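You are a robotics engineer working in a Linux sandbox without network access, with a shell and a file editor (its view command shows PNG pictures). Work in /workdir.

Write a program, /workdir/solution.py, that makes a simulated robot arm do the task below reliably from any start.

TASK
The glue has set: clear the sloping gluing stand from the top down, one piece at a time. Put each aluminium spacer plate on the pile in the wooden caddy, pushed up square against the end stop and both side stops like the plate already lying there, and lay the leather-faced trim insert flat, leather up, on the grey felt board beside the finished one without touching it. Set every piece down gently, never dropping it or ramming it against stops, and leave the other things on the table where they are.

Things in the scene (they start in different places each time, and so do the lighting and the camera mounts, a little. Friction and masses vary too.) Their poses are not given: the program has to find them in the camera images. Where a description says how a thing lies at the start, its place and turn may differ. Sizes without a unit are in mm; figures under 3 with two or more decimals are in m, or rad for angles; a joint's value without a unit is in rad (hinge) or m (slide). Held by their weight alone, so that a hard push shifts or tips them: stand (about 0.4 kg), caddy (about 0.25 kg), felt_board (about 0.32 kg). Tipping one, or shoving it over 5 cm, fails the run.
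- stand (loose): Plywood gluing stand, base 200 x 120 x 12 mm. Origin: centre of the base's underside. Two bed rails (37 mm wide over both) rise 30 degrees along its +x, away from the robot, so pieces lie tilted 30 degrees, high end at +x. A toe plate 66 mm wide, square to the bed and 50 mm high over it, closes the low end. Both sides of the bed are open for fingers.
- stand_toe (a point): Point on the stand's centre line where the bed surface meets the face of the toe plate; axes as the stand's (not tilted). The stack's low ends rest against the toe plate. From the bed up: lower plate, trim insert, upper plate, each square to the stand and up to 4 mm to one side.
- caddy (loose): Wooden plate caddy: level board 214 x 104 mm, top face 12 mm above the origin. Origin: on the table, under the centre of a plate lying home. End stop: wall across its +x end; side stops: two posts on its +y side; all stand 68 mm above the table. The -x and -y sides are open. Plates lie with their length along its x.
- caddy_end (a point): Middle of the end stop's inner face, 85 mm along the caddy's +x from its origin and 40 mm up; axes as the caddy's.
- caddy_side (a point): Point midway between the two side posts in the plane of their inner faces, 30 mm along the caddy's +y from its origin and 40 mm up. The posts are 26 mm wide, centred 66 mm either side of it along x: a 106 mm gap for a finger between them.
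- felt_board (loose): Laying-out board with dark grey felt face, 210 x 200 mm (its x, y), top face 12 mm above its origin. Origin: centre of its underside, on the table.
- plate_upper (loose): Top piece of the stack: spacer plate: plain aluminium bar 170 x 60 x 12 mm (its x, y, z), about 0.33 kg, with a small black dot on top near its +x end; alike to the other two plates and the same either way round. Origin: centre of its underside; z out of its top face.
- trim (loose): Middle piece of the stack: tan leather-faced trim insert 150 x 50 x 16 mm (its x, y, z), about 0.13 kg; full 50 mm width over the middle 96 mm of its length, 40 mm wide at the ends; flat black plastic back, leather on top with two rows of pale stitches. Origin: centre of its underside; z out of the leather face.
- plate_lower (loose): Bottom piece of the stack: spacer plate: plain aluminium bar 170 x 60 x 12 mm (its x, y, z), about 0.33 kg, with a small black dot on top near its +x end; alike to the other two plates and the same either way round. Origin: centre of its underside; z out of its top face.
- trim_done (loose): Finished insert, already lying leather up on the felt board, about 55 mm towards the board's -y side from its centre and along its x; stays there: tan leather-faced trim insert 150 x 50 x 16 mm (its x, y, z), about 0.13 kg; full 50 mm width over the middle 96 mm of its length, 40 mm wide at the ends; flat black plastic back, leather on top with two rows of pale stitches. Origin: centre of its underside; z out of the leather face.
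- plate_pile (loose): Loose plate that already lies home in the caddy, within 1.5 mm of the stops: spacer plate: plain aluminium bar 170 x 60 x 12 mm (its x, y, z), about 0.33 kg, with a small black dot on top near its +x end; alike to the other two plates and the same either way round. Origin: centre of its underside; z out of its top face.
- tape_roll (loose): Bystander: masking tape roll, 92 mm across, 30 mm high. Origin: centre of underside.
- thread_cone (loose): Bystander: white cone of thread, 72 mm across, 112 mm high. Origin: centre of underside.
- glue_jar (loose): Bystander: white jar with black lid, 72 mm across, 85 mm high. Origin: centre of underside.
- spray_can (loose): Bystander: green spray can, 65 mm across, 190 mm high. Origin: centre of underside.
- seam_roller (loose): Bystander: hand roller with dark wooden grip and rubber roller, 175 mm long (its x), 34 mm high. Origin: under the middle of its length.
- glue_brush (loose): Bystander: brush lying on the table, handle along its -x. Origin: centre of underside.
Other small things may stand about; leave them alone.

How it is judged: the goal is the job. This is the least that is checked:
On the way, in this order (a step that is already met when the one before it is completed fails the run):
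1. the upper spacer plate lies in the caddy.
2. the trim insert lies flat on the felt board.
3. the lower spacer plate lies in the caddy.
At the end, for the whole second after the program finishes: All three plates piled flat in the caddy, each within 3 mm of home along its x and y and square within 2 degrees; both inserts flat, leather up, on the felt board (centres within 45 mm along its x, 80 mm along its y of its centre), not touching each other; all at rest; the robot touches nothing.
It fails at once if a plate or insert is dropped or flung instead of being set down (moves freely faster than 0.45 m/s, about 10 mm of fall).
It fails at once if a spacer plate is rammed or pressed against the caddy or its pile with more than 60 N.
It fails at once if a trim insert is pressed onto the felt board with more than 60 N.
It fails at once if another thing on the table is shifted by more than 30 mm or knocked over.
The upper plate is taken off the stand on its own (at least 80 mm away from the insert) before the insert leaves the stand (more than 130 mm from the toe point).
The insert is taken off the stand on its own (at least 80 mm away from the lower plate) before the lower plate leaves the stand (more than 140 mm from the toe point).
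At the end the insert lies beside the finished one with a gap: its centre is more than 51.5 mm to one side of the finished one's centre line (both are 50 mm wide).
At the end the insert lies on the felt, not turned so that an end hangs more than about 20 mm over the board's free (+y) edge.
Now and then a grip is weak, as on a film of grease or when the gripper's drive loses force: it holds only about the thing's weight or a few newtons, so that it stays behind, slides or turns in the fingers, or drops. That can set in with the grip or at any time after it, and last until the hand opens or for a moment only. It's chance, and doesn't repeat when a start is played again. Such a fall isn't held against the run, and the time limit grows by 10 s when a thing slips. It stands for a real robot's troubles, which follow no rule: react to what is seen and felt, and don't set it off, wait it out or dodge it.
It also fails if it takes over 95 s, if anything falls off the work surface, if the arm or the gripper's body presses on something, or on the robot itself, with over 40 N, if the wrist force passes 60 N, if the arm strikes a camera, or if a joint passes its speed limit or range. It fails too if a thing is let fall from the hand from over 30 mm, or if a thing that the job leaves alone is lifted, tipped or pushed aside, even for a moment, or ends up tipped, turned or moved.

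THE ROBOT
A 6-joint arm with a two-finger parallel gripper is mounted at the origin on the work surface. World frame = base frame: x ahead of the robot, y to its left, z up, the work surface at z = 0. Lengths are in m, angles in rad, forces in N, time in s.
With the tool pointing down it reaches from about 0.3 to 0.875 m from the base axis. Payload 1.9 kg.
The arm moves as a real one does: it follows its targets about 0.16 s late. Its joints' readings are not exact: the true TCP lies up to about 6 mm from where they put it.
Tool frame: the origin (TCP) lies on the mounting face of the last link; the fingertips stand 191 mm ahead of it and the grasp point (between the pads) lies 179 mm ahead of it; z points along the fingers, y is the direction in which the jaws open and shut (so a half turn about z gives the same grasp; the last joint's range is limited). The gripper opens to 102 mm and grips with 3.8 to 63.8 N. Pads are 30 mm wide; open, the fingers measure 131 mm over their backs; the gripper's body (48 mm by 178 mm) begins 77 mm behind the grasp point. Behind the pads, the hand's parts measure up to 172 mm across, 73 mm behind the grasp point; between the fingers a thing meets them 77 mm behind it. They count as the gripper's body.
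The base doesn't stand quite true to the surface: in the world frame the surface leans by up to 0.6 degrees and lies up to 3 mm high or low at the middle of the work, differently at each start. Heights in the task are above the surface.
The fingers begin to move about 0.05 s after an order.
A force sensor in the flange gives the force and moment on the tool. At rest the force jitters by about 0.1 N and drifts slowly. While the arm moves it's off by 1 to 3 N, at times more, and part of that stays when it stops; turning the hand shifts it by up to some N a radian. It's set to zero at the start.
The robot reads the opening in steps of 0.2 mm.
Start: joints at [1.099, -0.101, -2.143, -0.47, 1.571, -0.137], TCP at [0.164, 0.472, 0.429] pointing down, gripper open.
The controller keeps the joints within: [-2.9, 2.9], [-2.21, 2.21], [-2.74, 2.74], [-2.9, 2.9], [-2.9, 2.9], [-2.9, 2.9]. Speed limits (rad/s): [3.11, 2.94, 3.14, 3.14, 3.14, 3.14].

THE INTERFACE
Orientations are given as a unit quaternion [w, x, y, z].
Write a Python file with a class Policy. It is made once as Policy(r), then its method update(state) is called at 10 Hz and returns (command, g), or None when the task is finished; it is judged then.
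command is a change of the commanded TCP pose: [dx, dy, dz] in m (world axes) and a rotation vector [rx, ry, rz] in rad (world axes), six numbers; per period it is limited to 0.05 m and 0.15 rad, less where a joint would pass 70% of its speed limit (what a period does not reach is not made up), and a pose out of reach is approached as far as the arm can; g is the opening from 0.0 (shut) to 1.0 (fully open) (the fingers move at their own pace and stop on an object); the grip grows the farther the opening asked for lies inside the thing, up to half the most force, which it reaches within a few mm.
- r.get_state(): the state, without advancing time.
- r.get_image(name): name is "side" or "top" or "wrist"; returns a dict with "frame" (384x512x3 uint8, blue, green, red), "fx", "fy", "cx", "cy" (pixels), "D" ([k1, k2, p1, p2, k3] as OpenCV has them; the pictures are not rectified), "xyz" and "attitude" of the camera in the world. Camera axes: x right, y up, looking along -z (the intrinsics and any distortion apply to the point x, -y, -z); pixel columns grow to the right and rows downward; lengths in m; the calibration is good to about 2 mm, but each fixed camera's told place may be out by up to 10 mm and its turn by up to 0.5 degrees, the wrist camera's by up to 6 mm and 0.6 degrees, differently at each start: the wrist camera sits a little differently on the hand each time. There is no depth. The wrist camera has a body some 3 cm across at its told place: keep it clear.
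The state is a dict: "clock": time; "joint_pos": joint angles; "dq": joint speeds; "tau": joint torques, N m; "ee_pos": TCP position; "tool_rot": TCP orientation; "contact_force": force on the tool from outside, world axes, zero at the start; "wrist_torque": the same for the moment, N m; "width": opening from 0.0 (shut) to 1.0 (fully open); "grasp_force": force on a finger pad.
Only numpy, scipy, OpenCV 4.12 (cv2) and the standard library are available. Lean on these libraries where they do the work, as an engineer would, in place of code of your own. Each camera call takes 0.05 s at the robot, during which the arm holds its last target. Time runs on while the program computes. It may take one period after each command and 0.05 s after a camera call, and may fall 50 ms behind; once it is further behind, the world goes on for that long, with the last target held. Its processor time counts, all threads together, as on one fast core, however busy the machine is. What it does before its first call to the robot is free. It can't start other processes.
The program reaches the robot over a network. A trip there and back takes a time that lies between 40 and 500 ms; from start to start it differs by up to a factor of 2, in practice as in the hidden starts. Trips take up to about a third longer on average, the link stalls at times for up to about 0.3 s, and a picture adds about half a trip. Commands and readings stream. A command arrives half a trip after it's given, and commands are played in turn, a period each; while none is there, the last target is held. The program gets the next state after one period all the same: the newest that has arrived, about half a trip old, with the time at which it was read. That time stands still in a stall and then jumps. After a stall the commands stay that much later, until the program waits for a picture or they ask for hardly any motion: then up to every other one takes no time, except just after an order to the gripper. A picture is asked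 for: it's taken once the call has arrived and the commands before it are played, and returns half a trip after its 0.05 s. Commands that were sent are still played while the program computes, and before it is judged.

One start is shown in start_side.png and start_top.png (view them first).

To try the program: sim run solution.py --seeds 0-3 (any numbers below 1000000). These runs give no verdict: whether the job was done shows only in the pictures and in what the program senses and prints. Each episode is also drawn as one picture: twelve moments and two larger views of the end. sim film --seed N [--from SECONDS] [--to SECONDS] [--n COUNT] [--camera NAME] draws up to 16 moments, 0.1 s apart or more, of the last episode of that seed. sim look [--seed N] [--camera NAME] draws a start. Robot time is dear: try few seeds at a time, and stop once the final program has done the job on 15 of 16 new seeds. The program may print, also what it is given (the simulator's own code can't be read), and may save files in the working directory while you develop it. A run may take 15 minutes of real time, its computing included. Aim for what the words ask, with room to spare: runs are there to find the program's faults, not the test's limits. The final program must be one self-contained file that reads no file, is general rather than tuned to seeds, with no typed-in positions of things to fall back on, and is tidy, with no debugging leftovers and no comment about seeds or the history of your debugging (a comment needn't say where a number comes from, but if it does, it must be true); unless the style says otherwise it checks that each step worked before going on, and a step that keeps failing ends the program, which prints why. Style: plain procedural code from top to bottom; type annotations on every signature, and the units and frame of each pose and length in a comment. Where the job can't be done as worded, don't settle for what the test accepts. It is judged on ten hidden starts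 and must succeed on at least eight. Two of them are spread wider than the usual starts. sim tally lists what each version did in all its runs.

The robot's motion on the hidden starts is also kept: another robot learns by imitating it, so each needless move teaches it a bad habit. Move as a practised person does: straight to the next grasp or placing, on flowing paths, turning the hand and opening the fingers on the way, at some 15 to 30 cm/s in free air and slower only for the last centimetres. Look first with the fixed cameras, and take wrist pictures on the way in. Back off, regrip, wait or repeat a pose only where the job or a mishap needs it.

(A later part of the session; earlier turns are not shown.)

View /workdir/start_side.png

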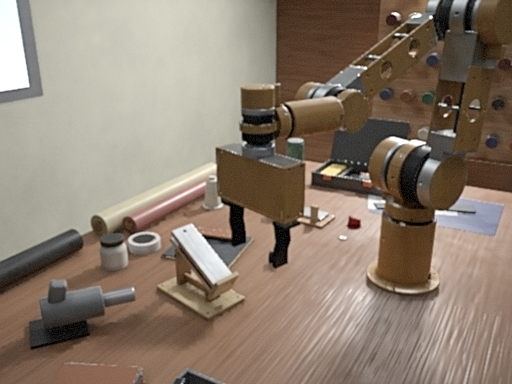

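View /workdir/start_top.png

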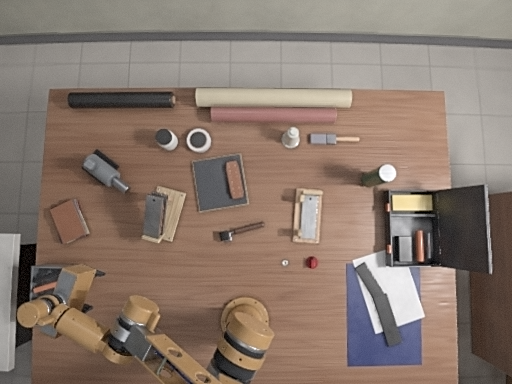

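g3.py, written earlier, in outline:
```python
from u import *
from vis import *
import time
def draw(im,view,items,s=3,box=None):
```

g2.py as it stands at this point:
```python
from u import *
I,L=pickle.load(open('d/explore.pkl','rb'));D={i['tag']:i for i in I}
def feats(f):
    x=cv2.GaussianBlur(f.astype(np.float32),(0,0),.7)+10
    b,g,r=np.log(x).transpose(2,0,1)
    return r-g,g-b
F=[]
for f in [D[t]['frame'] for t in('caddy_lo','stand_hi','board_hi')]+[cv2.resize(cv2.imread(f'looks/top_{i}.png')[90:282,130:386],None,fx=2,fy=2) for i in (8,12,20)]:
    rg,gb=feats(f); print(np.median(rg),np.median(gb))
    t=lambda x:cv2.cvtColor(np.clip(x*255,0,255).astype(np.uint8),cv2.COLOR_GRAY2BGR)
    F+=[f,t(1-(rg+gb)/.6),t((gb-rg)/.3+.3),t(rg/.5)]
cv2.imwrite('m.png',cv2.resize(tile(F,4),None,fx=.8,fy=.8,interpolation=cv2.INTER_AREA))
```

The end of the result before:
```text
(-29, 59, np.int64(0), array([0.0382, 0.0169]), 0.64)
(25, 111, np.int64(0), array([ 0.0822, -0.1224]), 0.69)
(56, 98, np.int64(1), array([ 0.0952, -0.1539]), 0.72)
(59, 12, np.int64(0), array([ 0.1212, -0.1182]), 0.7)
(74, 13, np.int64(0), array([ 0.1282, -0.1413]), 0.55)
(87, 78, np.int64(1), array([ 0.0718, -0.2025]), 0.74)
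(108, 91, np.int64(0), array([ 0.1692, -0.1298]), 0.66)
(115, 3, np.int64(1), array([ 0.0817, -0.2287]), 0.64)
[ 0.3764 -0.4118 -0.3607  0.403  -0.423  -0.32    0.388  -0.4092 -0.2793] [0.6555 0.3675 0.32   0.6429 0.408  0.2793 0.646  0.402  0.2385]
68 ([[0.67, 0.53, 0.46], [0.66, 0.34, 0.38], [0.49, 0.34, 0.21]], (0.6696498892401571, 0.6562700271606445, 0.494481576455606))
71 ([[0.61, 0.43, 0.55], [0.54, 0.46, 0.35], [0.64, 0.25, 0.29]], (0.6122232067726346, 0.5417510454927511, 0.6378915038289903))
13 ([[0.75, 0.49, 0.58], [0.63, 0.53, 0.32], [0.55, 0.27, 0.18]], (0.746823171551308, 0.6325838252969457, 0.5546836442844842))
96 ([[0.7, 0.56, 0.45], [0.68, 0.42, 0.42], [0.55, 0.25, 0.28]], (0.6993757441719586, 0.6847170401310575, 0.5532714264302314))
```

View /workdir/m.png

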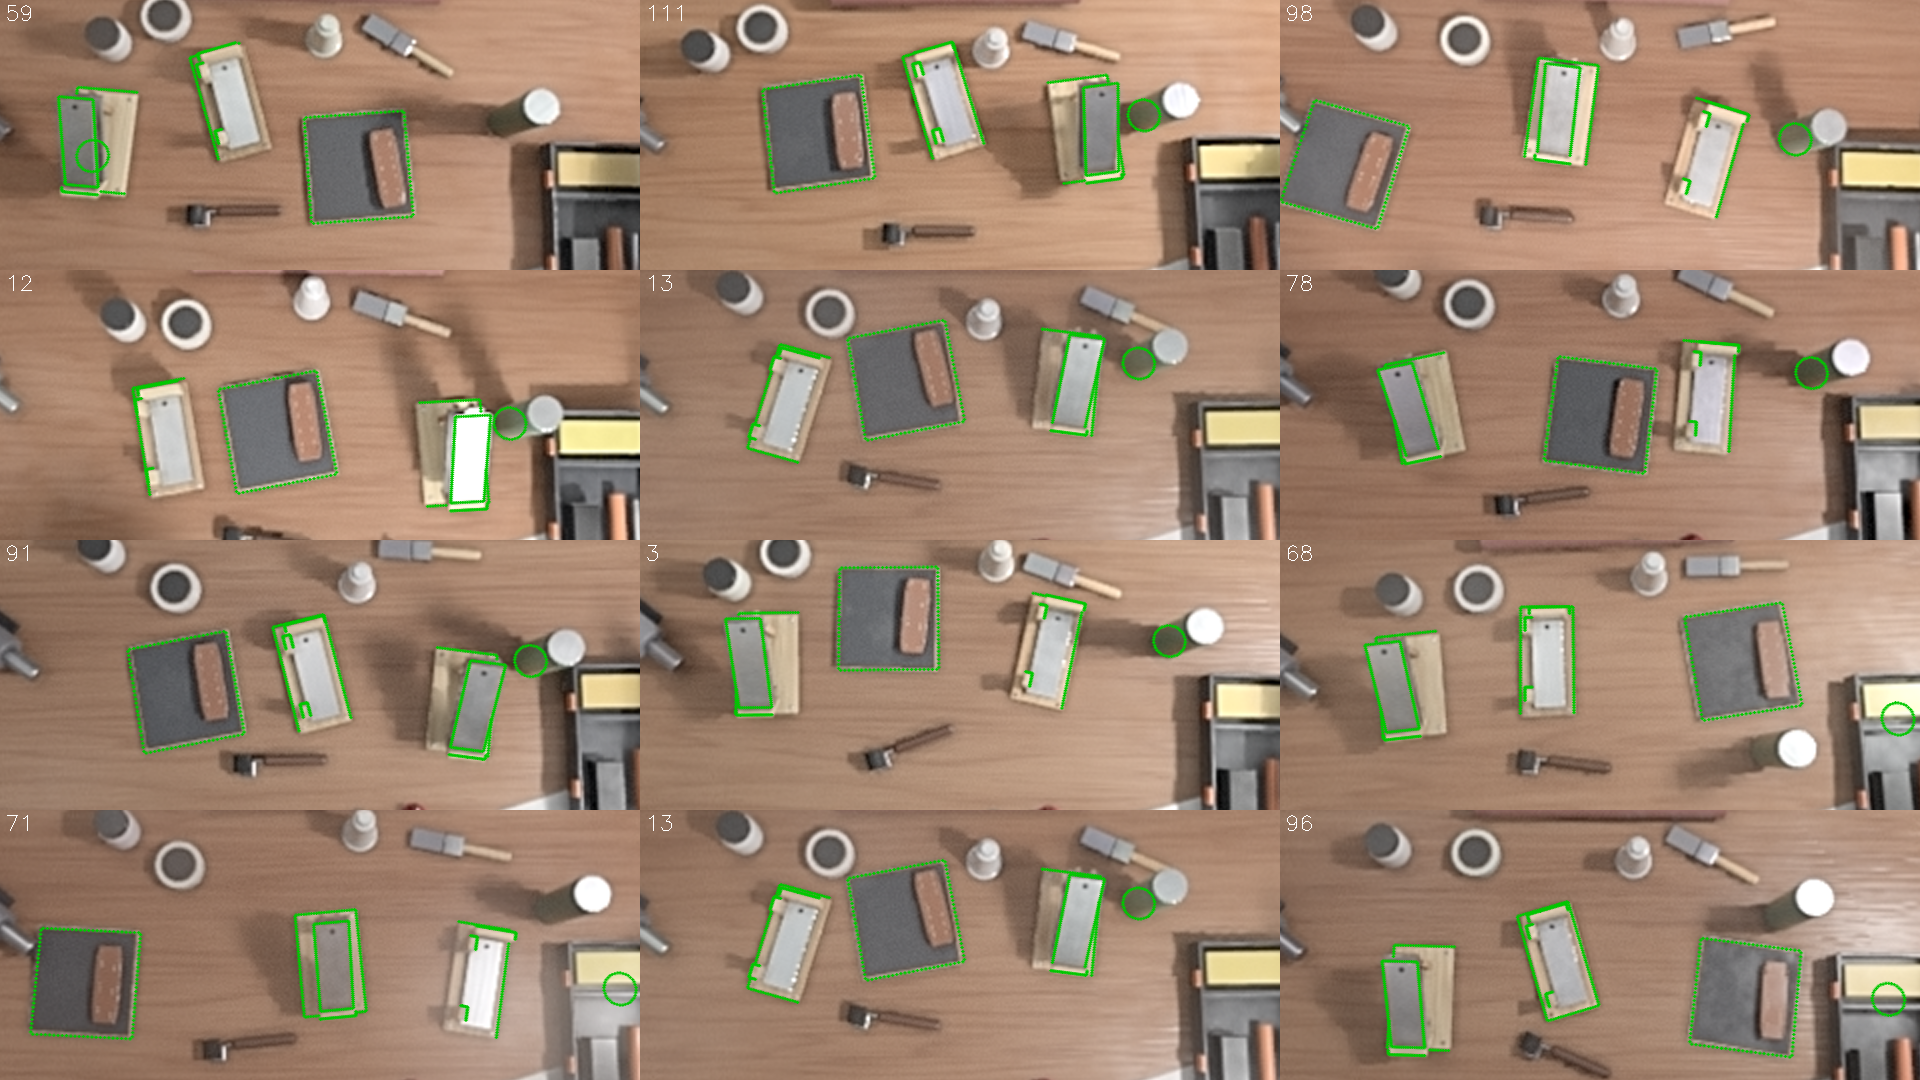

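```bash
cd /workdir; cat > g7.py <<'E'
from g3 import *
F=[];R=[]
for i in range(120):
    im=dict(D['top']);im['frame']=cv2.imread(f'looks/top_{i}.png');v=make_view(im);s,c,b,q=survey(v)
    xs,ys=(a.ravel() for a in np.meshgrid(np.arange(.33,.8,.004),np.arange(-.62,-.3,.004)))
    P=lambda z,dx=0,dy=0:lookup(v,pixels(projector(v),np.c_[xs+dx,ys+dy,0*xs+z]))
    Lm=v.lab[...,0];sc=0
    for a in np.arange(12)*30*DEG:
        sc=sc+np.tanh((Lm[P(.19,.024*np.cos(a),.024*np.sin(a))]-Lm[P(.19,.042*np.cos(a),.042*np.sin(a))])/10)
    sc=sc+6*np.tanh((3-v.lab[...,1][P(.05)])/4)*(Lm[P(.05)]<60)+4*np.tanh(v.cues[GREY][P(.19)]+1)
    k=np.argmax(sc);p=np.array([xs[k],ys[k],.15]);out=[]
    for T in (s@pose(-.07),c,b@pose(0,.03)):
        l=mapped(inverse(T),p);out.append((np.hypot(max(abs(l[0])-.024,0),max(abs(l[1])-.089,0))-.0325,l))
    j=np.argmin([o[0] for o in out]);R.append((round(out[j][0]*1e3),i,j,out[j][1][:2]))
    ring=outline([(32*np.cos(a),32*np.sin(a)) for a in np.arange(12)*30*DEG],0,DARK)
    f=draw(im,v,[(CADDY,c),(ring,pose(*p[:2])),(ring,pose(*p[:2],.19))],3,(280,125,430,260));cv2.putText(f,str(i),(5,20),0,.7,(255,255,255));F.append(f)
R.sort(key=lambda r:r[0])
for r in R[:8]:print(r)
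cv2.imwrite('m.png',tile([F[r[1]] for r in R[:8]],4))
E
python3 g7.py
```

View /workdir/m.png

```text
(-9, 14, np.int64(1), array([ 0.0189, -0.1129]))
(-6, 117, np.int64(2), array([-0.0503,  0.0217]))
(-3, 99, np.int64(1), array([ 0.0445, -0.1103]))
(10, 88, np.int64(1), array([ 0.0617, -0.1085]))
(17, 20, np.int64(1), array([ 0.0265, -0.1384]))
(31, 111, np.int64(0), array([ 0.0782, -0.1219]))
(39, 6, np.int64(0), array([ 0.0522, -0.1552]))
(42, 53, np.int64(1), array([ 0.0745, -0.1434]))
```

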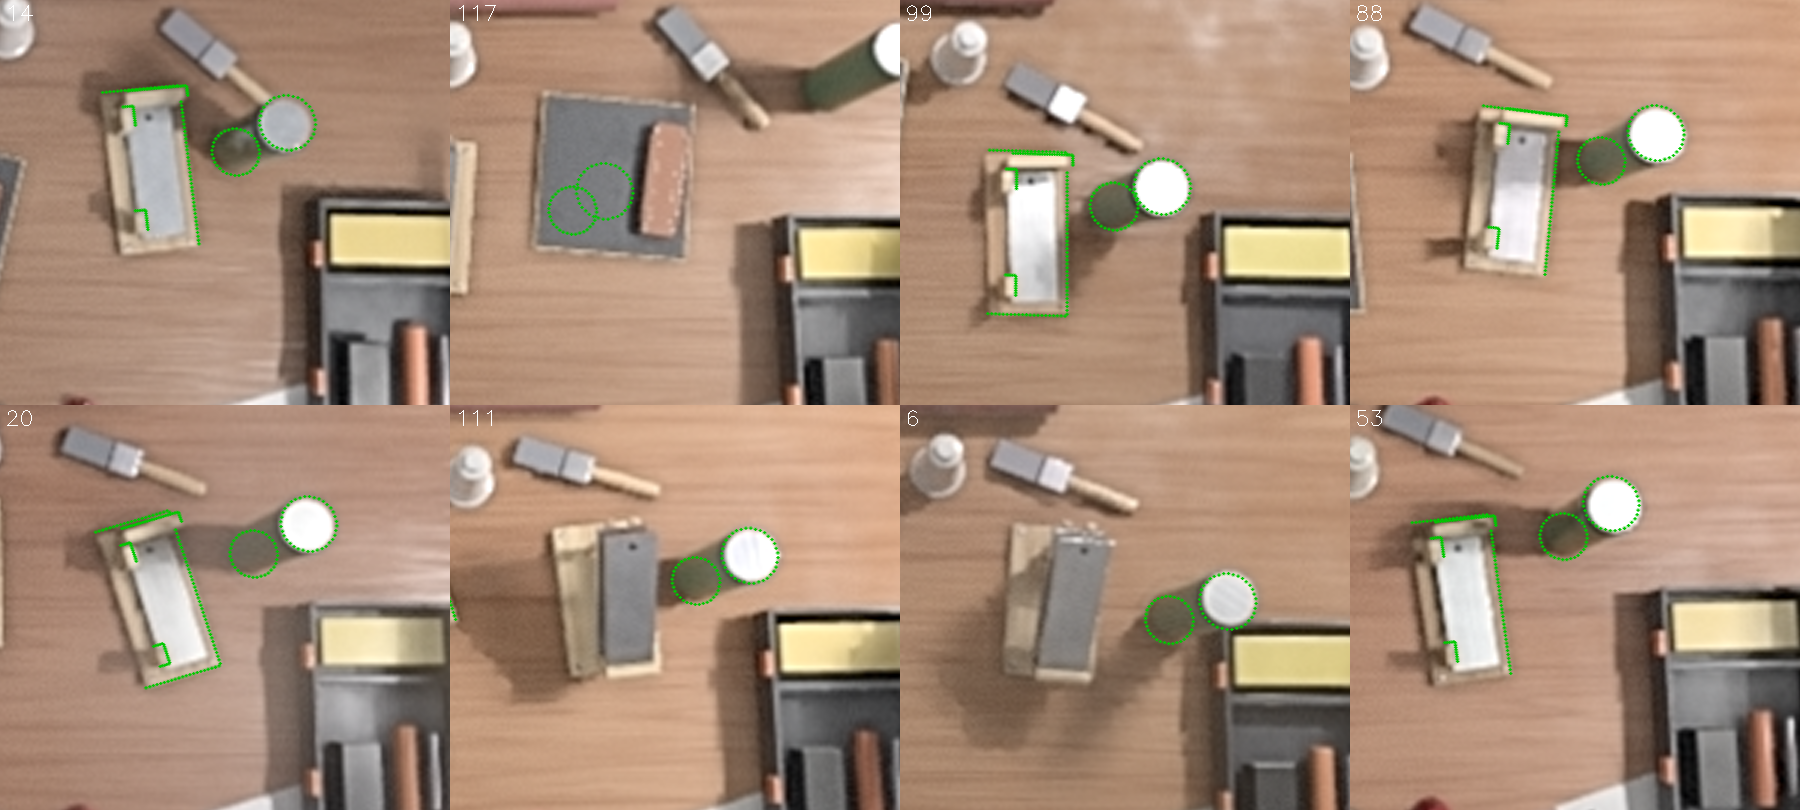

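```bash
cd /workdir; cat > act.py <<'E'


# ---------------------------------------------------------------- arm
# The hand frame lies between the fingertips: x towards the wrist camera, y along the jaws, z back up the fingers.
HAND = pose(z=0.191, turn=(np.pi, 0, 0))   # tool frame, m
FULL_OPENING = 0.102   # m
PERIOD = 0.1           # s
FAST, NEAR, SLOW = 0.27, 0.12, 0.035   # m/s
TURN_RATE = 0.8        # rad/s

Steps = Generator[Array, None, Any]   # yields one command a period and returns its result


class Failure(Exception):
    """A step that cannot be brought off."""


@dataclass
class Arm:
    robot: Any
    state: dict
    target: Array                 # commanded hand pose, world, m
    opening: float                # commanded gap between the pads, m
    told_mount: Array = None      # wrist camera as the robot tells it, hand frame, m
    true_mount: Array = None      # wrist camera as its sight of the fingers puts it, hand frame, m


def hand_pose(state: dict) -> Array:
    return told_pose(state["ee_pos"], state["tool_rot"]) @ HAND


def command(arm: Arm, hand: Array) -> Array:
    before, after = arm.target @ inverse(HAND), hand @ inverse(HAND)
    arm.target = hand
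    return np.r_[after[:3, 3] - before[:3, 3], turn_of(after @ inverse(before))]


def hold(arm: Arm, seconds: float) -> Steps:
    for _ in range(round(seconds / PERIOD)):
        yield command(arm, arm.target)


def path(start: Array, legs: Sequence[tuple[Array, float]]) -> list[Array]:
    back = inverse(start)
    knots = np.array([np.r_[hand[:3, 3], turn_of(hand @ back)] for hand in [start, *(hand for hand, _ in legs)]])
    steps = np.diff(knots, axis=0)
    spans = np.maximum(np.linalg.norm(steps[:, :3], axis=1) / [speed for _, speed in legs],
                       np.linalg.norm(steps[:, 3:], axis=1) / TURN_RATE)
    times = np.r_[0, np.cumsum(spans + 1e-6)]
    window = np.hanning(9)[1:-1]
    count = int(np.ceil(times[-1] / PERIOD + 2.5))
    result = []
    for now in np.linspace(-0.15, times[-1] + 0.15, count + 1)[1:]:
        around = now + np.linspace(-0.15, 0.15, len(window))
        knot = [np.interp(around, times, column) @ window / window.sum() for column in knots.T]
        result.append(pose(*knot[:3], knot[3:]) @ pose(turn=turn_of(start)))
    return result


def move(arm: Arm, *legs: tuple[Array, float]) -> Steps:
    for hand in path(arm.target, legs):
        yield command(arm, hand)


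def raised(frame: Array, height: float) -> Array:
    result = frame.copy()
    result[2, 3] = max(height, frame[2, 3])
    return result


def between(a: Array, b: Array, share: float) -> Array:
    return pose(*(a[:3, 3] + share * (b[:3, 3] - a[:3, 3])), share * turn_of(b @ inverse(a))) @ pose(turn=turn_of(a))


def calibrate(arm: Arm) -> None:
    view = make_view(arm.robot.get_image("wrist"))
    hand = hand_pose(arm.state)
    fingers = placed(inverse(HAND), finger_outline(arm.state["width"] * FULL_OPENING))
    guess = search(view, fingers, hand, 0.012, 0.0, 0.001, 0.0015)
    seen, support = fit(view, fingers, guess, np.array([0.005, 0.005, 0.005, 1e-4, 1e-4, 1e-4]))
    arm.told_mount, arm.true_mount = inverse(hand) @ view.camera, inverse(seen) @ view.camera
    note("calib", view, [(fingers, seen)], support, inverse(hand) @ seen)


def wrist_view(arm: Arm) -> tuple[View, Array]:
    view = make_view(arm.robot.get_image("wrist"))
    arm.state = arm.robot.get_state()
    hand = view.camera @ inverse(arm.told_mount)
    view = view._replace(camera=hand @ arm.true_mount)
    return masked(view, hand @ inverse(HAND) @ hand_solids(arm.state["width"] * FULL_OPENING)), hand


def note(*a): pass


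def doubt(x, y, z, tilt, turn):
    return np.array([x * MM, y * MM, z * MM, tilt * DEG, tilt * DEG, turn * DEG])


def creep(arm, frame, direction, distance, threshold, speed=0.005):
    base = frame[:3, :3].T @ arm.state["contact_force"]
    d = np.array(direction, float)
    for k in range(int(distance / speed / PERIOD)):
        f = frame[:3, :3].T @ arm.state["contact_force"] - base
        if -f @ d > threshold:
            return True
        yield command(arm, pose(*(frame[:3, :3] @ d * speed * PERIOD)) @ arm.target)
    return False


def job(arm: Arm) -> Steps:
    top = make_view(arm.robot.get_image("top"))
    stand, caddy, felt, q = survey(top)
    note("top", top, [(STAND, stand), (CADDY, caddy), (FELT, felt)], q, stand)
    calibrate(arm)
    for n, (model, on_stand, width, thick) in enumerate(((PLATE, UPPER_ON_STAND, .06, .012), (TRIM, TRIM_ON_STAND, .05, .016), (PLATE, LOWER_ON_STAND, .06, .012))):
        look = stand @ BED @ pose(0.075, 0, 0.11)
        arm.opening = width + 0.03
        if n == 0:
            yield from move(arm, (look, FAST))
        else:
            yield from move(arm, (raised(arm.target, 0.15), FAST), (look, FAST))
        view, hand = wrist_view(arm)
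        whole = joined(STAND, placed(on_stand, model))
        guess = search(view, whole, stand, 0.03 if n == 0 else 0.009, (6 if n == 0 else 2) * DEG, 0.003, 0.003)
        rigid = picked(whole, (np.arange(len(whole.points)) < len(STAND.points)) | ((whole.cues != DARK) & (np.abs(whole.outward[:, 1]) < 0.1)))
        seen, q = fit(view, rigid, guess, doubt(5, 5, 5, 0.7, 3))
        note("stand", view, [(rigid, seen)], q, seen)
        if n == 0:
            shift = pose(*(seen[:3, 3] - stand[:3, 3]))
            caddy, felt = shift @ caddy, shift @ felt
        stand = seen
        guess = search(view, model, stand @ on_stand, 0.008, 2 * DEG, 0.001, 0.002)
        piece, q = fit(view, model, guess, doubt(3, 3, 1, 0.3, 2))
        note("piece", view, [(model, piece)], q, inverse(stand @ on_stand) @ piece)
        grip = piece @ pose(z=0.0035)
        yield from move(arm, (grip @ pose(z=0.02), NEAR), (grip, SLOW * 2))
        yield from hold(arm, 0.1)
        arm.opening = width - 0.01
        yield from hold(arm, 0.8)
        clear = stand @ BED @ pose(0.09, 0, 0.088)
        if model is PLATE:
            level = 0.024 + 0.006 * n
            hover = caddy @ pose(-0.002, -0.004, 0.09)
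        else:
            hover = felt @ pose(0, 0.03, 0.08)
        span = np.linalg.norm(hover[:2, 3] - clear[:2, 3])
        yield from move(arm, (grip @ pose(0.003, 0, 0.01), SLOW * 2), (clear, NEAR * 1.5), (raised(between(clear, hover, 1 - 0.04 / span), 0.145), FAST), (hover, NEAR * 1.5))
        view, hand = wrist_view(arm)
        held, q = fit(view, model, search(view, model, hand @ pose(z=-0.0035), 0.006, 0.0, 0.001, 0.0015), doubt(3, 2, 2, 1, 1))
        in_hand = inverse(hand) @ held
        note("held", view, [(model, held)], q, in_hand)
        view = masked(view, held @ solid((-85, 85), (-width / 2 / MM, width / 2 / MM), (0, thick / MM))[None])
        if model is PLATE:
            whole = CADDY._replace(solids=np.r_[CADDY.solids, solid((-85, 85), (-30, 30), (12, level / MM))[None]])
            caddy, q = fit(view, whole, search(view, whole, caddy, 0.021, 5 * DEG, 0.003, 0.003), doubt(5, 5, 4, 0.7, 3))
            note("caddy", view, [(whole, caddy)], q, caddy)
            home = caddy @ pose(z=level)
            yield from move(arm, (home @ pose(-0.005, -0.005, 0.05) @ inverse(in_hand), NEAR), (home @ pose(-0.004, -0.004, 0.015) @ inverse(in_hand), NEAR), (home @ pose(-0.004, -0.004, 0.004) @ inverse(in_hand), SLOW))
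            note("mark", home @ inverse(in_hand))
            yield from hold(arm, 0.8)
            yield from creep(arm, home, (0, 1, 0), 0.007, 2.0)
            yield from hold(arm, 0.5)
            yield from creep(arm, home, (1, 0, 0), 0.007, 2.0)
            yield from hold(arm, 0.5)
        else:
            felt, q = fit(view, FELT, search(view, FELT, felt, 0.021, 5 * DEG, 0.003, 0.003), doubt(5, 5, 4, 0.7, 3))
            note("felt", view, [(FELT, felt)], q, felt)
            done, q = fit(view, TRIM, search(view, TRIM, felt @ FINISHED_ON_FELT, 0.018, 8 * DEG, 0.002, 0.002), doubt(5, 5, 1, 0.3, 3))
            note("done", view, [(TRIM, done)], q, inverse(felt) @ done)
            home = felt @ pose(0, 0.03, 0.012)
            yield from move(arm, (home @ pose(z=0.015) @ inverse(in_hand), NEAR), (home @ pose(z=0.004) @ inverse(in_hand), SLOW))
            note("mark", home @ inverse(in_hand))
            yield from hold(arm, 0.8)
        yield from creep(arm, home, (0, 0, -1), 0.009, 2.5)
        yield from hold(arm, 0.6)
        note("unmark")
        arm.opening = width + 0.02
        yield from hold(arm, 0.5)
        yield from move(arm, (arm.target @ pose(z=0.06), NEAR))
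        view, hand = wrist_view(arm)
        lying, q = fit(view, model, home, doubt(3, 3, 1, 0.3, 2))
        note("lying", view, [(model, lying)], q, inverse(home) @ lying)
        if model is PLATE:
            c2, q = fit(view, whole, caddy, doubt(5, 5, 4, 0.7, 3))
            note("caddy2", view, [(whole, c2)], q, inverse(c2 @ pose(z=level)) @ lying)


class Policy:
    def __init__(self, r: Any) -> None:
        state = r.get_state()
        self.arm = Arm(r, state, hand_pose(state), FULL_OPENING)
        self.steps = job(self.arm)

    def update(self, state: dict) -> Optional[tuple[Array, float]]:
        self.arm.state = state
        change = next(self.steps, None)
        return None if change is None else (change, self.arm.opening / FULL_OPENING)
E
cat > hooks.py <<'E'

import pickle as _pk, os as _os, time as _tm
np.set_printoptions(precision=1,suppress=True,linewidth=200)
_LOG=[];_NOTES=[];_IMS=[];_P=[None];_M=[None]
def note(tag,*a):
    if tag=='mark': _M[0]=a[0]; return
    if tag=='unmark': _M[0]=None; return
    view,items,q,T=a
    print('%.1f'%_P[0].arm.state['clock'],tag,'%.2f'%q,T[:3,3]*1e3,turn_of(T)/DEG)
    _NOTES.append((tag,len(_IMS)-1,view.camera,view.free,[(tuple(m),F) for m,F in items],q))
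class _R:
    def __init__(s,r): s.r=r
    def get_state(s): return s.r.get_state()
    def get_image(s,n):
        im=s.r.get_image(n);_IMS.append(im);return im
_Base=Policy
class Policy(_Base):
    def __init__(s,r):
        _P[0]=s;s.id='d/run_%03d.pkl'%len([f for f in _os.listdir('d') if f.startswith('run_')]);print(s.id);super().__init__(_R(r))
    def update(s,st):
        out=super().update(st);_LOG.append((st,s.arm.target,s.arm.opening,_M[0]))
        if out is None: _pk.dump((_LOG,_NOTES,_IMS),open(s.id,'wb'))
        return out
E
sed -i 's/^from typing import .*/from dataclasses import dataclass\nfrom typing import Any, Generator, NamedTuple, Optional, Sequence/' vis.py
cat > show.py <<'E'
import sys
from g3 import *
def load(n): return pickle.load(open('d/run_%03d.pkl'%n,'rb'))
HAND=pose(z=.191,turn=(np.pi,0,0))
def pics(n,s=2,box=(110,40,470,345),cols=3,out='m.png'):
    L,N,I=load(n);F=[]
    for k,im in enumerate(I):
        ns=[x for x in N if x[1]==k]
        if not ns or ns[0][0] in('top','calib'):continue
        v=make_view(im)._replace(camera=ns[0][2],free=ns[0][3])
        f=draw(im,v,[(Model(*m),T) for x in ns for m,T in x[4]],s,box);cv2.putText(f,' '.join('%s %.2f'%(x[0],x[5]) for x in ns),(5,20),0,.6,(255,0,0),2);F.append(f)
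    cv2.imwrite(out,tile(F,cols))
def trace(n):
    np.set_printoptions(precision=1,suppress=True,linewidth=200,sign=' ')
    L,N,I=load(n);last=None
    for st,T,o,M in L:
        if M is None: last=None;continue
        if last is None: print('--');last=st
        H=told_pose(st['ee_pos'],st['tool_rot'])@HAND;R=M[:3,:3].T
        print('%.2f'%st['clock'],(inverse(M)@T)[:3,3]*1e3,(inverse(M)@H)[:3,3]*1e3,R@(st['contact_force']-last['contact_force']),100*R@(st['wrist_torque']-last['wrist_torque']),'%.1f %.1f'%(st['width']*102,st['grasp_force']))
if __name__=='__main__':
    n=int(sys.argv[1]);pics(n)
    if len(sys.argv)>2:trace(n)
E
cat vis.py act.py hooks.py > dev.py; sim run dev.py --seeds 0; python3 show.py 0 t
```

```text
seed 0: ran (48.61 s, 0.14 s of it while the program computed)
  peaks (forces smoothed over 0.04 s; joint_speed as a share of its limit): {'wrist_N': 28.8, 'joint_speed': 0.29}
  printed:
    d/run_000.pkl
    0.0 top 0.73 [ 550.2 -334.3    0. ] [  0.   0. -16.]
    0.0 calib 0.86 [-3.8 -2.5  2.5] [0. 0. 0.]
    4.2 stand 0.95 [ 546.9 -337.9    3.8] [  0.4   0.1 -17. ]
    4.2 piece 0.81 [ 0.2  0.5 -0.5] [0.1 0.2 0.1]
    9.4 held 0.42 [-0.6 -3.6 -3.4] [ 0.1 -0.1 -0.1]
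    9.4 caddy 0.93 [562.7 211.5   3.8] [-0.3 -0.1  7.5]
    18.6 lying 0.63 [ 1.1  2.6 -0.5] [ 0.1  0.  -0.4]
    18.6 caddy2 0.94 [ 0.6  2.9 -1.1] [ 0.1 -1.1 -0.3]
    21.5 stand 0.80 [ 547.2 -338.     3.1] [  0.5  -0.3 -16.8]
    21.5 piece 0.05 [ 8.   1.4 -0. ] [-0.   0.   0.9]
    26.0 held 0.15 [ 4.2 -0.5 -3.4] [ 0.  -0.  -0.1]
    26.0 felt 1.00 [ 542.7 -103.1    5.4] [ -0.    0.2 -14.6]
    26.0 done 1.00 [ -5.4 -48.8  12. ] [-0.   0.   1.6]
    31.8 lying 0.00 [-0.  0. -0.] [-0.  0.  0.]
    33.6 stand 0.93 [ 555.6 -337.8    3.1] [  0.8  -0.2 -15.1]
    33.6 piece 0.39 [ 0.3  6.6 -0. ] [-0.   0.   0.3]
    39.3 held 0.52 [ 5.7 -0.8 -3.5] [0.1 0.3 0.4]
    39.3 caddy 0.93 [562.6 211.4   4.3] [-0.3 -0.3  7.4]
    47.3 lying 0.54 [ 1.   0.3 -0.3] [ 0.  -0.  -0.2]
    47.3 caddy2 0.92 [-0.1  0.2 -0.5] [-0.2 -1.4 -0.4]
seed 0 drawn, picture: /workdir/pics/film_3_0.png
1 run
--
10.35 [-4. -4.  4.] [ 10.4   1.   34.8] [ 0.  0.  0.] [ 0.  0.  0.] 50.0 0.0
10.45 [-4. -4.  4.] [ 10.8   1.1  32.5] [ 0.   0.9  0. ] [ 2.5  0.5 -1.5] 50.0 0.0
10.55 [-4. -4.  4.] [ 10.8   1.1  31. ] [ 0.2  0.7  0.3] [ 2.1 -0.2 -1.4] 50.0 0.0
10.66 [-4. -4.  4.] [ 10.9   1.2  30.5] [ 0.4  0.3  0.4] [ 2.  -0.1 -2.1] 50.0 0.0
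10.74 [-4. -4.  4.] [ 10.9   1.2  30.5] [ 0.1  0.4  0.5] [ 2.4  0.  -1.8] 50.0 0.0
10.86 [-4. -4.  4.] [ 10.9   1.2  30.3] [ 0.2  0.6  0.5] [ 0.3 -1.1 -0.6] 50.0 0.0
10.93 [-4. -4.  4.] [ 10.8   1.2  30.2] [ 0.2  0.4  0.3] [ 0.8  0.2 -1.9] 50.0 0.0
11.05 [-4. -4.  4.] [ 10.8   1.2  30.1] [ 0.2  0.7  0.4] [ 0.6  0.1 -0.7] 50.0 0.0
11.15 [-4.  -3.5  4. ] [ 10.7   1.2  30. ] [ 0.1  0.7  0.1] [ 2.2  1.1 -0.3] 50.0 0.0
11.24 [-4. -3.  4.] [ 10.7   1.2  30. ] [ 0.2  0.6  0.1] [ 0.6 -1.4 -0.2] 50.0 0.0
11.34 [-4.  -2.5  4. ] [ 10.7   1.2  29.9] [ 0.1  0.8  0.2] [ 0.7  0.5  0.2] 50.0 0.0
11.43 [-4. -2.  4.] [ 10.7   1.3  29.9] [ 0.2  0.7  0.2] [ 1.  -0.3 -1.5] 50.0 0.0
11.56 [-4.  -1.5  4. ] [ 10.5   1.8  29.8] [-0.   0.4  0.4] [ 0.6  0.1 -1.1] 50.0 0.0
11.64 [-4. -1.  4.] [ 10.4   2.2  29.6] [-0.1  0.3  0.6] [ 2.   0.6 -1.5] 50.0 0.0
11.72 [-4.  -0.5  4. ] [ 10.2   2.6  29.5] [ 0.2  0.3  0.4] [-1.2 -0.3 -1.4] 50.0 0.0
11.85 [-4.  0.  4.] [ 10.4   3.2  29.7] [ 0.1  0.2  0.2] [ 0.3 -1.2 -1.5] 50.0 0.0
11.96 [-4.   0.5  4. ] [ 10.7   3.8  29.9] [ 0.7  0.2 -0.1] [ 0.1 -1.6 -1.2] 50.0 0.0
12.03 [-4.  1.  4.] [ 10.8   4.1  30. ] [ 0.2  0.  -0.3] [ 0.6 -1.  -2.3] 50.0 0.0
12.15 [-4.   1.5  4. ] [ 10.9   4.8  30. ] [ 0.5  0.1 -0.1] [-0.6  0.1 -1.2] 50.0 0.0
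12.25 [-4.  2.  4.] [ 10.8   5.2  30. ] [ 0.4  0.5 -0.1] [-0.7 -0.2 -0.2] 50.0 0.0
12.36 [-4.   2.5  4. ] [ 10.8   5.8  30. ] [ 0.3  0.4 -0.3] [-0.2 -1.3 -1.7] 50.0 0.0
12.45 [-4.   2.5  4. ] [ 10.8   6.2  29.9] [-0.1  0.3  0.1] [-0.2  0.3 -1.1] 50.0 0.0
12.56 [-4.   2.5  4. ] [ 10.7   6.8  29.9] [ 0.2  0.5 -0.1] [-0.8 -0.5  0.3] 50.0 0.0
12.64 [-4.   2.5  4. ] [ 10.7   7.2  29.9] [ 0.2  0.4  0.1] [ 0.8 -0.6 -1.8] 50.0 0.0
12.73 [-4.   2.5  4. ] [ 10.7   7.5  29.9] [ 0.   0.4 -0.1] [ 0.4 -1.8 -1.3] 50.0 0.0
12.84 [-4.   2.5  4. ] [ 10.7   7.6  29.9] [ 0.4  0.3  0.1] [-0.3 -1.4 -2.1] 50.0 0.0
12.95 [-3.5  2.5  4. ] [ 10.7   7.6  29.9] [ 0.2  0.4 -0.2] [ 0.9  0.2 -0.2] 50.0 0.0
13.06 [-3.   2.5  4. ] [ 10.7   7.6  29.9] [ 0.3  0.3 -0.2] [ 0.3 -1.9  0.6] 50.0 0.0
13.13 [-2.5  2.5  4. ] [ 10.7   7.6  29.9] [ 0.2  0.4  0.2] [-0.1  2.  -1.9] 50.0 0.0
13.26 [-2.   2.5  4. ] [ 11.    7.7  30. ] [ 0.3  0.3 -0.1] [-0.1  0.6 -1.7] 50.0 0.0
13.36 [-1.5  2.5  4. ] [ 11.4   7.7  30. ] [ 0.   0.4 -0.1] [-1.5  0.8 -0.2] 50.0 0.0
13.45 [-1.   2.5  4. ] [ 11.8   7.8  29.9] [-0.3  0.6  0.2] [ 0.6  0.8  0.8] 50.0 0.0
13.53 [-0.5  2.5  4. ] [ 12.2   7.8  29.9] [-0.1  0.7 -0.2] [-0.5  1.3 -1.2] 50.0 0.0
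13.66 [ 0.   2.5  4. ] [ 12.8   7.9  29.9] [-0.1  0.2 -0.1] [-1.4  1.2 -0. ] 50.0 0.0
13.76 [ 0.5  2.5  4. ] [ 13.3   8.   29.9] [-0.1  0.3 -0.2] [ 0.4  1.9 -0.5] 50.0 0.0
13.85 [ 1.   2.5  4. ] [ 13.7   8.   29.9] [-0.2  0.4 -0. ] [-0.3  0.6 -1.8] 50.0 0.0
13.95 [ 1.5  2.5  4. ] [ 14.2   8.1  29.9] [-0.6  0.6  0.1] [-0.1  0.2  0.3] 50.0 0.0
14.05 [ 2.   2.5  4. ] [ 14.7   8.2  29.9] [-0.6  0.9 -0.1] [ 2.7  1.2  0. ] 50.0 0.0
14.12 [ 2.5  2.5  4. ] [ 15.1   8.1  29.9] [-0.4  0.7 -0. ] [ 0.8  1.7  0.5] 50.0 0.0
14.25 [ 2.5  2.5  4. ] [ 15.8   7.9  29.9] [-0.4  0.6  0.2] [ 1.5  1.8 -1.2] 50.0 0.0
14.34 [ 2.5  2.5  4. ] [ 16.3   7.8  29.9] [-0.5  0.6  0. ] [ 1.   1.7  0.7] 50.0 0.0
14.44 [ 2.5  2.5  4. ] [ 16.8   7.7  29.9] [-0.3  0.6 -0.2] [ 0.8  0.8  0.6] 50.0 0.0
14.56 [ 2.5  2.5  4. ] [ 17.1   7.7  29.9] [-0.4  0.3  0.2] [ 0.9  3.   0.1] 50.0 0.0
14.66 [ 2.5  2.5  4. ] [ 17.2   7.7  29.9] [-0.6  0.5 -0.1] [ 1.3  2.7  0.2] 50.0 0.0
14.76 [ 2.5  2.5  3.5] [ 17.2   7.7  29.9] [-0.3  0.4 -0.1] [ 0.8  0.5  0.4] 50.0 0.0
14.85 [ 2.5  2.5  3. ] [ 17.2   7.7  29.9] [-0.4  0.3  0. ] [ 2.   1.  -0.6] 50.0 0.0
14.94 [ 2.5  2.5  2.5] [ 17.2   7.7  29.9] [-0.5  0.3 -0.1] [ 3.2  1.4 -0.4] 50.0 0.0
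15.06 [ 2.5  2.5  2. ] [ 17.1   7.7  29.7] [-0.4  0.8  0.1] [ 0.3  1.6 -1.1] 50.0 0.0
15.15 [ 2.5  2.5  1.5] [ 16.9   7.6  29.1] [-0.8  0.7  0. ] [ 1.2  1.3 -0.2] 50.0 0.0
15.25 [ 2.5  2.5  1. ] [ 16.9   7.6  28.5] [-0.2  0.5  0.4] [-0.4  1.4 -2.8] 50.0 0.0
15.36 [ 2.5  2.5  0.5] [ 17.1   7.7  28.1] [-0.2  0.2  0.1] [ 0.5  0.4 -1.3] 50.0 0.0
15.43 [ 2.5  2.5  0. ] [ 17.2   7.7  27.9] [-0.3  0.4  0.1] [-0.9  1.9  0.5] 50.0 0.0
15.54 [ 2.5  2.5 -0.5] [ 17.3   7.7  27.4] [-0.4  0.3  0.2] [ 1.7  2.9 -0.6] 50.0 0.0
15.64 [ 2.5  2.5 -1. ] [ 17.4   7.7  27. ] [ 0.1  0.1  0.1] [ 0.2  0.1 -2.9] 50.0 0.0
15.75 [ 2.5  2.5 -1.5] [ 17.4   7.7  26.5] [ 0.3  0.2  0. ] [-0.5  0.6 -0. ] 50.0 0.0
15.85 [ 2.5  2.5 -2. ] [ 17.5   7.7  26. ] [-0.1  0.6  0.3] [ 0.4  0.1 -0.3] 50.0 0.0
15.95 [ 2.5  2.5 -2.5] [ 17.5   7.7  25.6] [ 0.1  0.8  0.2] [ 0.4  1.4 -1.1] 50.0 0.0
16.06 [ 2.5  2.5 -3. ] [ 17.5   7.7  25.1] [ 0.3  0.5  0.2] [ 0.8  0.6 -1. ] 50.0 0.0
16.15 [ 2.5  2.5 -3.5] [ 17.5   7.7  24.5] [ 0.   0.6  0.1] [ 1.4  0.2 -1.9] 50.0 0.0
16.25 [ 2.5  2.5 -4. ] [ 17.3   7.7  23.9] [ 0.1  0.5  0.3] [-0.5 -0.6 -1.1] 50.0 0.0
16.33 [ 2.5  2.5 -4.5] [ 17.3   7.6  23.5] [-0.1  0.6  0.5] [ 2.5 -0.4 -0.5] 50.0 0.0
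16.40 [ 2.5  2.5 -4.5] [ 17.3   7.6  23.1] [-0.4  0.5  0.4] [-0.5  0.3 -1.7] 50.0 0.0
16.55 [ 2.5  2.5 -4.5] [ 17.3   7.6  22.4] [-0.   0.9  0.4] [ 1.2 -0.4 -2.1] 50.0 0.0
16.66 [ 2.5  2.5 -4.5] [ 17.3   7.6  21.8] [ 0.1  0.7  0.4] [ 1.5 -0.8 -1.9] 50.0 0.0
16.73 [ 2.5  2.5 -4.5] [ 17.2   7.6  21.5] [ 0.1  0.9  0. ] [ 0.8  0.3 -0.5] 50.0 0.0
16.85 [ 2.5  2.5 -4.5] [ 17.2   7.6  21.4] [ 0.   0.9  0.3] [ 1.3  0.7 -0.5] 50.0 0.0
16.95 [ 2.5  2.5 -4.5] [ 17.3   7.6  21.4] [ 0.1  0.6  0.3] [ 1.1  1.3 -0.9] 50.0 0.0
--
26.92 [-0. -0.  4.] [ 11.3  12.1  37.9] [ 0.  0.  0.] [ 0.  0.  0.] 40.0 0.0
27.13 [-0. -0.  4.] [ 11.9  12.2  31.9] [ 0.4 -0.3  0.4] [ 1.5  0.6 -1.5] 40.0 0.0
27.23 [-0. -0.  4.] [ 11.8  12.2  31. ] [ 0.1  0.   0.2] [ 1.   1.5 -1.4] 40.0 0.0
27.30 [-0. -0.  4.] [ 11.9  12.2  30.9] [ 0.5 -0.1  0.3] [ 2.5  0.1  0. ] 40.0 0.0
27.43 [-0. -0.  4.] [ 12.   12.2  30.7] [ 0.3  0.1  0.5] [ 3.7  1.6 -0.7] 40.0 0.0
27.52 [-0. -0.  4.] [ 11.9  12.2  30.4] [ 0.4  0.   0.5] [ 1.1  1.7 -1.3] 40.0 0.0
27.63 [-0. -0.  4.] [ 11.8  12.2  30.2] [ 0.2  0.1  0.6] [ 2.2  1.8 -1.4] 40.0 0.0
27.70 [-0. -0.  4.] [ 11.8  12.2  30.1] [ 0.3 -0.2  0.5] [ 3.5  1.8 -0.7] 40.0 0.0
27.83 [-0.  -0.   3.5] [ 11.7  12.2  30. ] [-0.1 -0.   0.4] [ 3.4  0.7 -1.4] 40.0 0.0
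27.92 [-0. -0.  3.] [ 11.7  12.2  30. ] [ 0.2 -0.2  0.6] [ 1.7 -1.3 -0.1] 40.0 0.0
28.02 [-0.  -0.   2.5] [ 11.7  12.2  30. ] [ 0.1  0.1  0.4] [ 2.2  2.1  0.4] 40.0 0.0
28.12 [-0. -0.  2.] [ 11.7  12.3  29.9] [-0.  -0.1  0.6] [ 1.6  1.   0.1] 40.0 0.0
28.23 [-0.  -0.   1.5] [ 11.8  12.3  29.6] [ 0.  -0.1  0.5] [ 2.2  1.4 -0.6] 40.0 0.0
28.32 [-0. -0.  1.] [ 11.7  12.3  29. ] [ 0.3 -0.2  0.6] [ 2.   0.8 -1.3] 40.0 0.0
28.42 [-0.  -0.   0.5] [ 11.7  12.3  28.5] [-0.1 -0.1  1. ] [ 1.9 -0.9 -1.5] 40.0 0.0
28.42 [ 0.  0.  0.] [ 11.7  12.3  28.5] [-0.1 -0.1  1. ] [ 1.9 -0.9 -1.5] 40.0 0.0
28.42 [ 0.   0.  -0.5] [ 11.7  12.3  28.5] [-0.1 -0.1  1. ] [ 1.9 -0.9 -1.5] 40.0 0.0
28.73 [ 0.  0. -1.] [ 11.7  12.3  27.1] [ 0.3 -0.   0.6] [ 3.   0.4 -0.9] 40.0 0.0
28.82 [ 0.   0.  -1.5] [ 11.7  12.3  27. ] [ 0.  -0.1  0.5] [ 2.9 -1.5 -1.4] 40.0 0.0
28.92 [ 0.  0. -2.] [ 11.8  12.3  26.8] [ 0.3 -0.2  0.5] [ 4.2  0.9  0.4] 40.0 0.0
29.02 [ 0.   0.  -2.5] [ 11.8  12.3  26.3] [ 0.5  0.1  1. ] [ 0.4  0.1 -1. ] 40.0 0.0
29.11 [ 0.  0. -3.] [ 11.8  12.3  25.8] [ 0.3 -0.3  0.8] [-0.1  1.4 -0.4] 40.0 0.0
29.22 [ 0.   0.  -3.5] [ 11.7  12.3  25.3] [ 0.5 -0.4  0.2] [ 2.4  0.6  0.3] 40.0 0.0
29.31 [ 0.  0. -4.] [ 11.7  12.3  24.8] [ 0.1 -0.2  0.8] [ 0.2  0.4 -1.5] 40.0 0.0
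29.43 [ 0.   0.  -4.5] [ 11.7  12.3  24.2] [ 0.2 -0.2  0.7] [ 0.9  1.  -0.9] 40.0 0.0
29.52 [ 0.   0.  -4.5] [ 11.7  12.3  23.8] [-0.   0.1  0.6] [-0.2  1.9 -1.4] 40.0 0.0
29.62 [ 0.   0.  -4.5] [ 11.7  12.3  23.2] [ 0.1 -0.   0.2] [ 1.   1.5 -0.3] 40.0 0.0
29.73 [ 0.   0.  -4.5] [ 11.7  12.3  22.7] [ 0.2 -0.1  0.4] [ 2.1 -0.9 -1.3] 40.0 0.0
29.82 [ 0.   0.  -4.5] [ 11.7  12.3  22.2] [ 0.2  0.2  0.7] [ 2.7  1.  -1. ] 40.0 0.0
29.93 [ 0.   0.  -4.5] [ 11.7  12.3  21.8] [ 0.3  0.1  0.2] [ 3.   1.2 -0.2] 40.0 0.0
30.01 [ 0.   0.  -4.5] [ 11.7  12.3  21.5] [ 0.2 -0.1  0.5] [ 2.   1.2  1.4] 40.0 0.0
--
40.31 [-3.9 -4.   4. ] [ 11.    1.3  33.8] [ 0.  0.  0.] [ 0.  0.  0.] 60.1 31.6
40.40 [-3.9 -4.   4. ] [ 11.2   1.3  32.1] [-0.  -0.1  0.4] [-0.7 -1.1  1.3] 60.1 31.6
40.50 [-3.9 -4.   4. ] [ 11.1   1.3  30.6] [ 0.  -0.2  0.2] [ 0.4  1.8 -0.6] 60.1 31.6
40.60 [-3.9 -4.   4. ] [ 11.1   1.3  30.2] [ 0.   0.3  0.3] [-1.  -0.8  0.7] 60.1 31.6
40.68 [-3.9 -4.   4. ] [ 11.2   1.3  30.2] [ 0.1 -0.3  0.5] [ 0.3 -0.2  1.1] 60.1 31.6
40.80 [-3.9 -4.   4. ] [ 11.2   1.3  30.2] [-0.  -0.1  0.4] [-0.8 -0.9  0.2] 60.1 31.6
40.92 [-3.9 -4.   4. ] [ 11.1   1.3  30. ] [ 0.1  0.2  0.5] [ 1.1  1.2 -1.2] 60.1 31.6
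41.00 [-3.9 -4.   4. ] [ 11.1   1.3  29.9] [-0.2  0.2  0.3] [ 2.4 -1.2  0.5] 60.1 31.6
41.11 [-4.  -3.5  4. ] [ 11.    1.3  29.8] [ 0.   0.   0.5] [ 0.2 -0.1  1.5] 60.1 31.6
41.21 [-4. -3.  4.] [ 10.9   1.3  29.8] [-0.1 -0.   0.4] [ 1.1  2.   0.5] 60.1 31.6
41.28 [-4.  -2.5  4. ] [ 10.9   1.3  29.8] [ 0.  -0.   0.2] [ 0.5  1.2 -0.6] 60.1 31.6
41.38 [-4. -2.  4.] [ 10.9   1.4  29.7] [ 0.1 -0.1  0.3] [ 0.2 -0.   0.2] 60.1 31.6
41.50 [-4.  -1.5  4. ] [ 10.7   1.8  29.6] [-0.2  0.1  0.1] [ 1.4  1.4 -0.6] 60.1 31.6
41.61 [-4. -1.  4.] [ 10.6   2.4  29.5] [ 0.2 -0.1  0.3] [ 0.7  0.3 -1. ] 60.1 31.6
41.71 [-4.  -0.5  4. ] [ 10.4   2.9  29.3] [-0.1 -0.3 -0.1] [-0.1  0.5 -1.1] 60.1 31.6
41.81 [-4. -0.  4.] [ 10.7   3.4  29.5] [-0.3 -0.1 -0.2] [ 0.8 -0.2 -0.4] 60.1 31.6
41.92 [-4.   0.5  4. ] [ 10.9   3.9  29.8] [-0.  -0.6 -0. ] [-1.7 -0.1 -0.3] 60.1 31.6
41.98 [-4.  1.  4.] [ 11.    4.3  29.9] [ 0.1 -0.5 -0.2] [-1.6 -0.  -0.2] 60.1 31.6
42.12 [-4.   1.5  4. ] [ 11.1   4.9  29.9] [ 0.1 -0.5 -0.3] [-1.8 -1.4  0.7] 60.1 31.6
42.21 [-4.  2.  4.] [ 11.    5.4  29.9] [ 0.5 -0.2 -0.4] [-3.4  0.5  1.1] 60.1 31.6
42.31 [-4.   2.5  4. ] [ 11.    5.9  29.8] [ 0.2 -0.7 -0.3] [-1.7  1.9  0.4] 60.1 31.6
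42.41 [-4.   2.5  4. ] [ 11.    6.4  29.8] [ 0.  -0.7 -0.3] [-2.9  1.3  1.3] 60.1 31.6
42.51 [-4.   2.5  4. ] [ 11.    6.9  29.8] [ 0.1 -0.9 -0.2] [-2.1  0.2  0. ] 60.1 31.6
42.61 [-4.   2.5  4. ] [ 11.    7.4  29.8] [-0.2 -0.7  0.1] [-2.4  1.2 -0.2] 60.1 31.6
42.71 [-4.   2.5  4. ] [ 10.9   7.7  29.8] [ 0.1 -0.9  0. ] [-2.6  0.9  0.6] 60.1 31.6
42.81 [-4.   2.5  4. ] [ 10.9   7.7  29.8] [ 0.3 -0.6 -0.3] [-1.8  1.3 -0.2] 60.1 31.6
42.90 [-3.5  2.5  4. ] [ 10.9   7.8  29.8] [ 0.1 -0.6 -0.2] [-2.7 -0.  -0.9] 60.1 31.6
42.98 [-3.   2.5  4. ] [ 10.9   7.7  29.8] [ 0.2 -0.8 -0. ] [-1.8 -0.2  0.7] 60.1 31.6
43.12 [-2.5  2.5  4. ] [ 10.9   7.8  29.8] [-0.  -0.8 -0. ] [-3.9  0.8 -0.4] 60.1 31.6
43.19 [-2.   2.5  4. ] [ 11.1   7.8  29.8] [ 0.2 -0.5 -0.1] [-2.6  0.2 -0.6] 60.1 31.6
43.29 [-1.5  2.5  4. ] [ 11.5   7.8  29.8] [-0.  -0.8 -0. ] [-2.8 -1.   1.5] 60.1 31.6
43.42 [-1.   2.5  4. ] [ 12.1   7.9  29.8] [-0.1 -0.5 -0.4] [-1.6  0.1 -0. ] 60.1 31.6
43.50 [-0.5  2.5  4. ] [ 12.4   8.   29.7] [ 0.1 -0.4 -0.2] [-1.   2.1  0.5] 60.1 31.6
43.61 [ 0.   2.5  4. ] [ 13.    8.   29.8] [-0.4 -0.6 -0.1] [ 0.8  1.6  1.1] 60.1 31.6
43.71 [ 0.5  2.5  4. ] [ 13.4   8.1  29.8] [-0.1 -0.4 -0.3] [ 0.6  0.6  0.1] 60.1 31.6
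43.80 [ 1.   2.5  4. ] [ 13.9   8.2  29.8] [-0.5 -0.2  0.1] [-2.4  0.4  0.3] 60.1 31.6
43.88 [ 1.5  2.5  4. ] [ 14.2   8.2  29.8] [-0.2 -0.6 -0.2] [ 0.1  1.5  2. ] 60.1 31.6
44.00 [ 2.   2.5  4. ] [ 14.9   8.3  29.8] [-0.4 -0.6 -0.2] [-1.1  1.6 -0.3] 60.1 31.6
44.12 [ 2.5  2.5  4. ] [ 15.5   8.2  29.8] [-0.3 -0.5 -0.1] [-3.3  2.2  1.2] 60.1 31.6
44.21 [ 2.5  2.5  4. ] [ 15.9   8.   29.7] [-0.4 -0.4 -0.4] [ 0.2  1.6  0.8] 60.1 31.6
44.31 [ 2.5  2.5  4. ] [ 16.5   7.9  29.7] [-0.3 -0.2 -0.2] [-1.6  1.9  1.9] 60.1 31.6
44.40 [ 2.5  2.5  4. ] [ 16.9   7.9  29.7] [-0.5 -0.3 -0.5] [-1.   0.4 -0.2] 60.1 31.6
44.52 [ 2.5  2.5  4. ] [ 17.3   7.8  29.7] [-0.3 -0.2 -0.3] [-1.8  2.  -0.1] 60.1 31.6
44.58 [ 2.5  2.5  4. ] [ 17.4   7.8  29.7] [-0.6 -0.3 -0.5] [ 0.7  1.8  1.7] 60.1 31.6
44.70 [ 2.5  2.5  3.5] [ 17.4   7.8  29.7] [-0.7 -0.2 -0.5] [-1.4  2.5  0.3] 60.1 31.6
44.79 [ 2.5  2.5  3. ] [ 17.4   7.8  29.7] [-0.6 -0.3 -0.4] [-0.9  3.1 -0.1] 60.1 31.6
44.91 [ 2.5  2.5  2.5] [ 17.4   7.8  29.7] [-0.4 -0.3 -0.3] [-1.7  1.6  0.3] 60.1 31.6
45.00 [ 2.5  2.5  2. ] [ 17.4   7.8  29.6] [-0.2 -0.2 -0.1] [ 0.3  0.9  1.5] 60.1 31.6
45.11 [ 2.5  2.5  2. ] [ 17.2   7.8  29.1] [-1.6 -0.7  3.4] [  2.   23.1   2. ] 60.1 31.6
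45.22 [ 2.5  2.5  2. ] [ 17.7   7.9  29. ] [-1.8 -0.7  4.9] [  4.5  31.7   4.1] 60.1 31.6
45.31 [ 2.5  2.5  2. ] [ 18.   8.  29.] [-2.6 -0.7  7.6] [  6.7  46.5   5.5] 60.1 31.6
45.42 [ 2.5  2.5  2. ] [ 18.3   8.   29. ] [-3.1 -1.1  9.9] [ 10.5  59.7   6.6] 60.1 31.6
45.52 [ 2.5  2.5  2. ] [ 18.4   8.1  29. ] [-3.1 -1.1  9.8] [ 10.2  59.    7.4] 60.1 31.6
45.56 [ 2.5  2.5  2. ] [ 18.4   8.1  29. ] [-3.3 -1.2 10. ] [  9.5  63.4   6.8] 60.1 31.6
```

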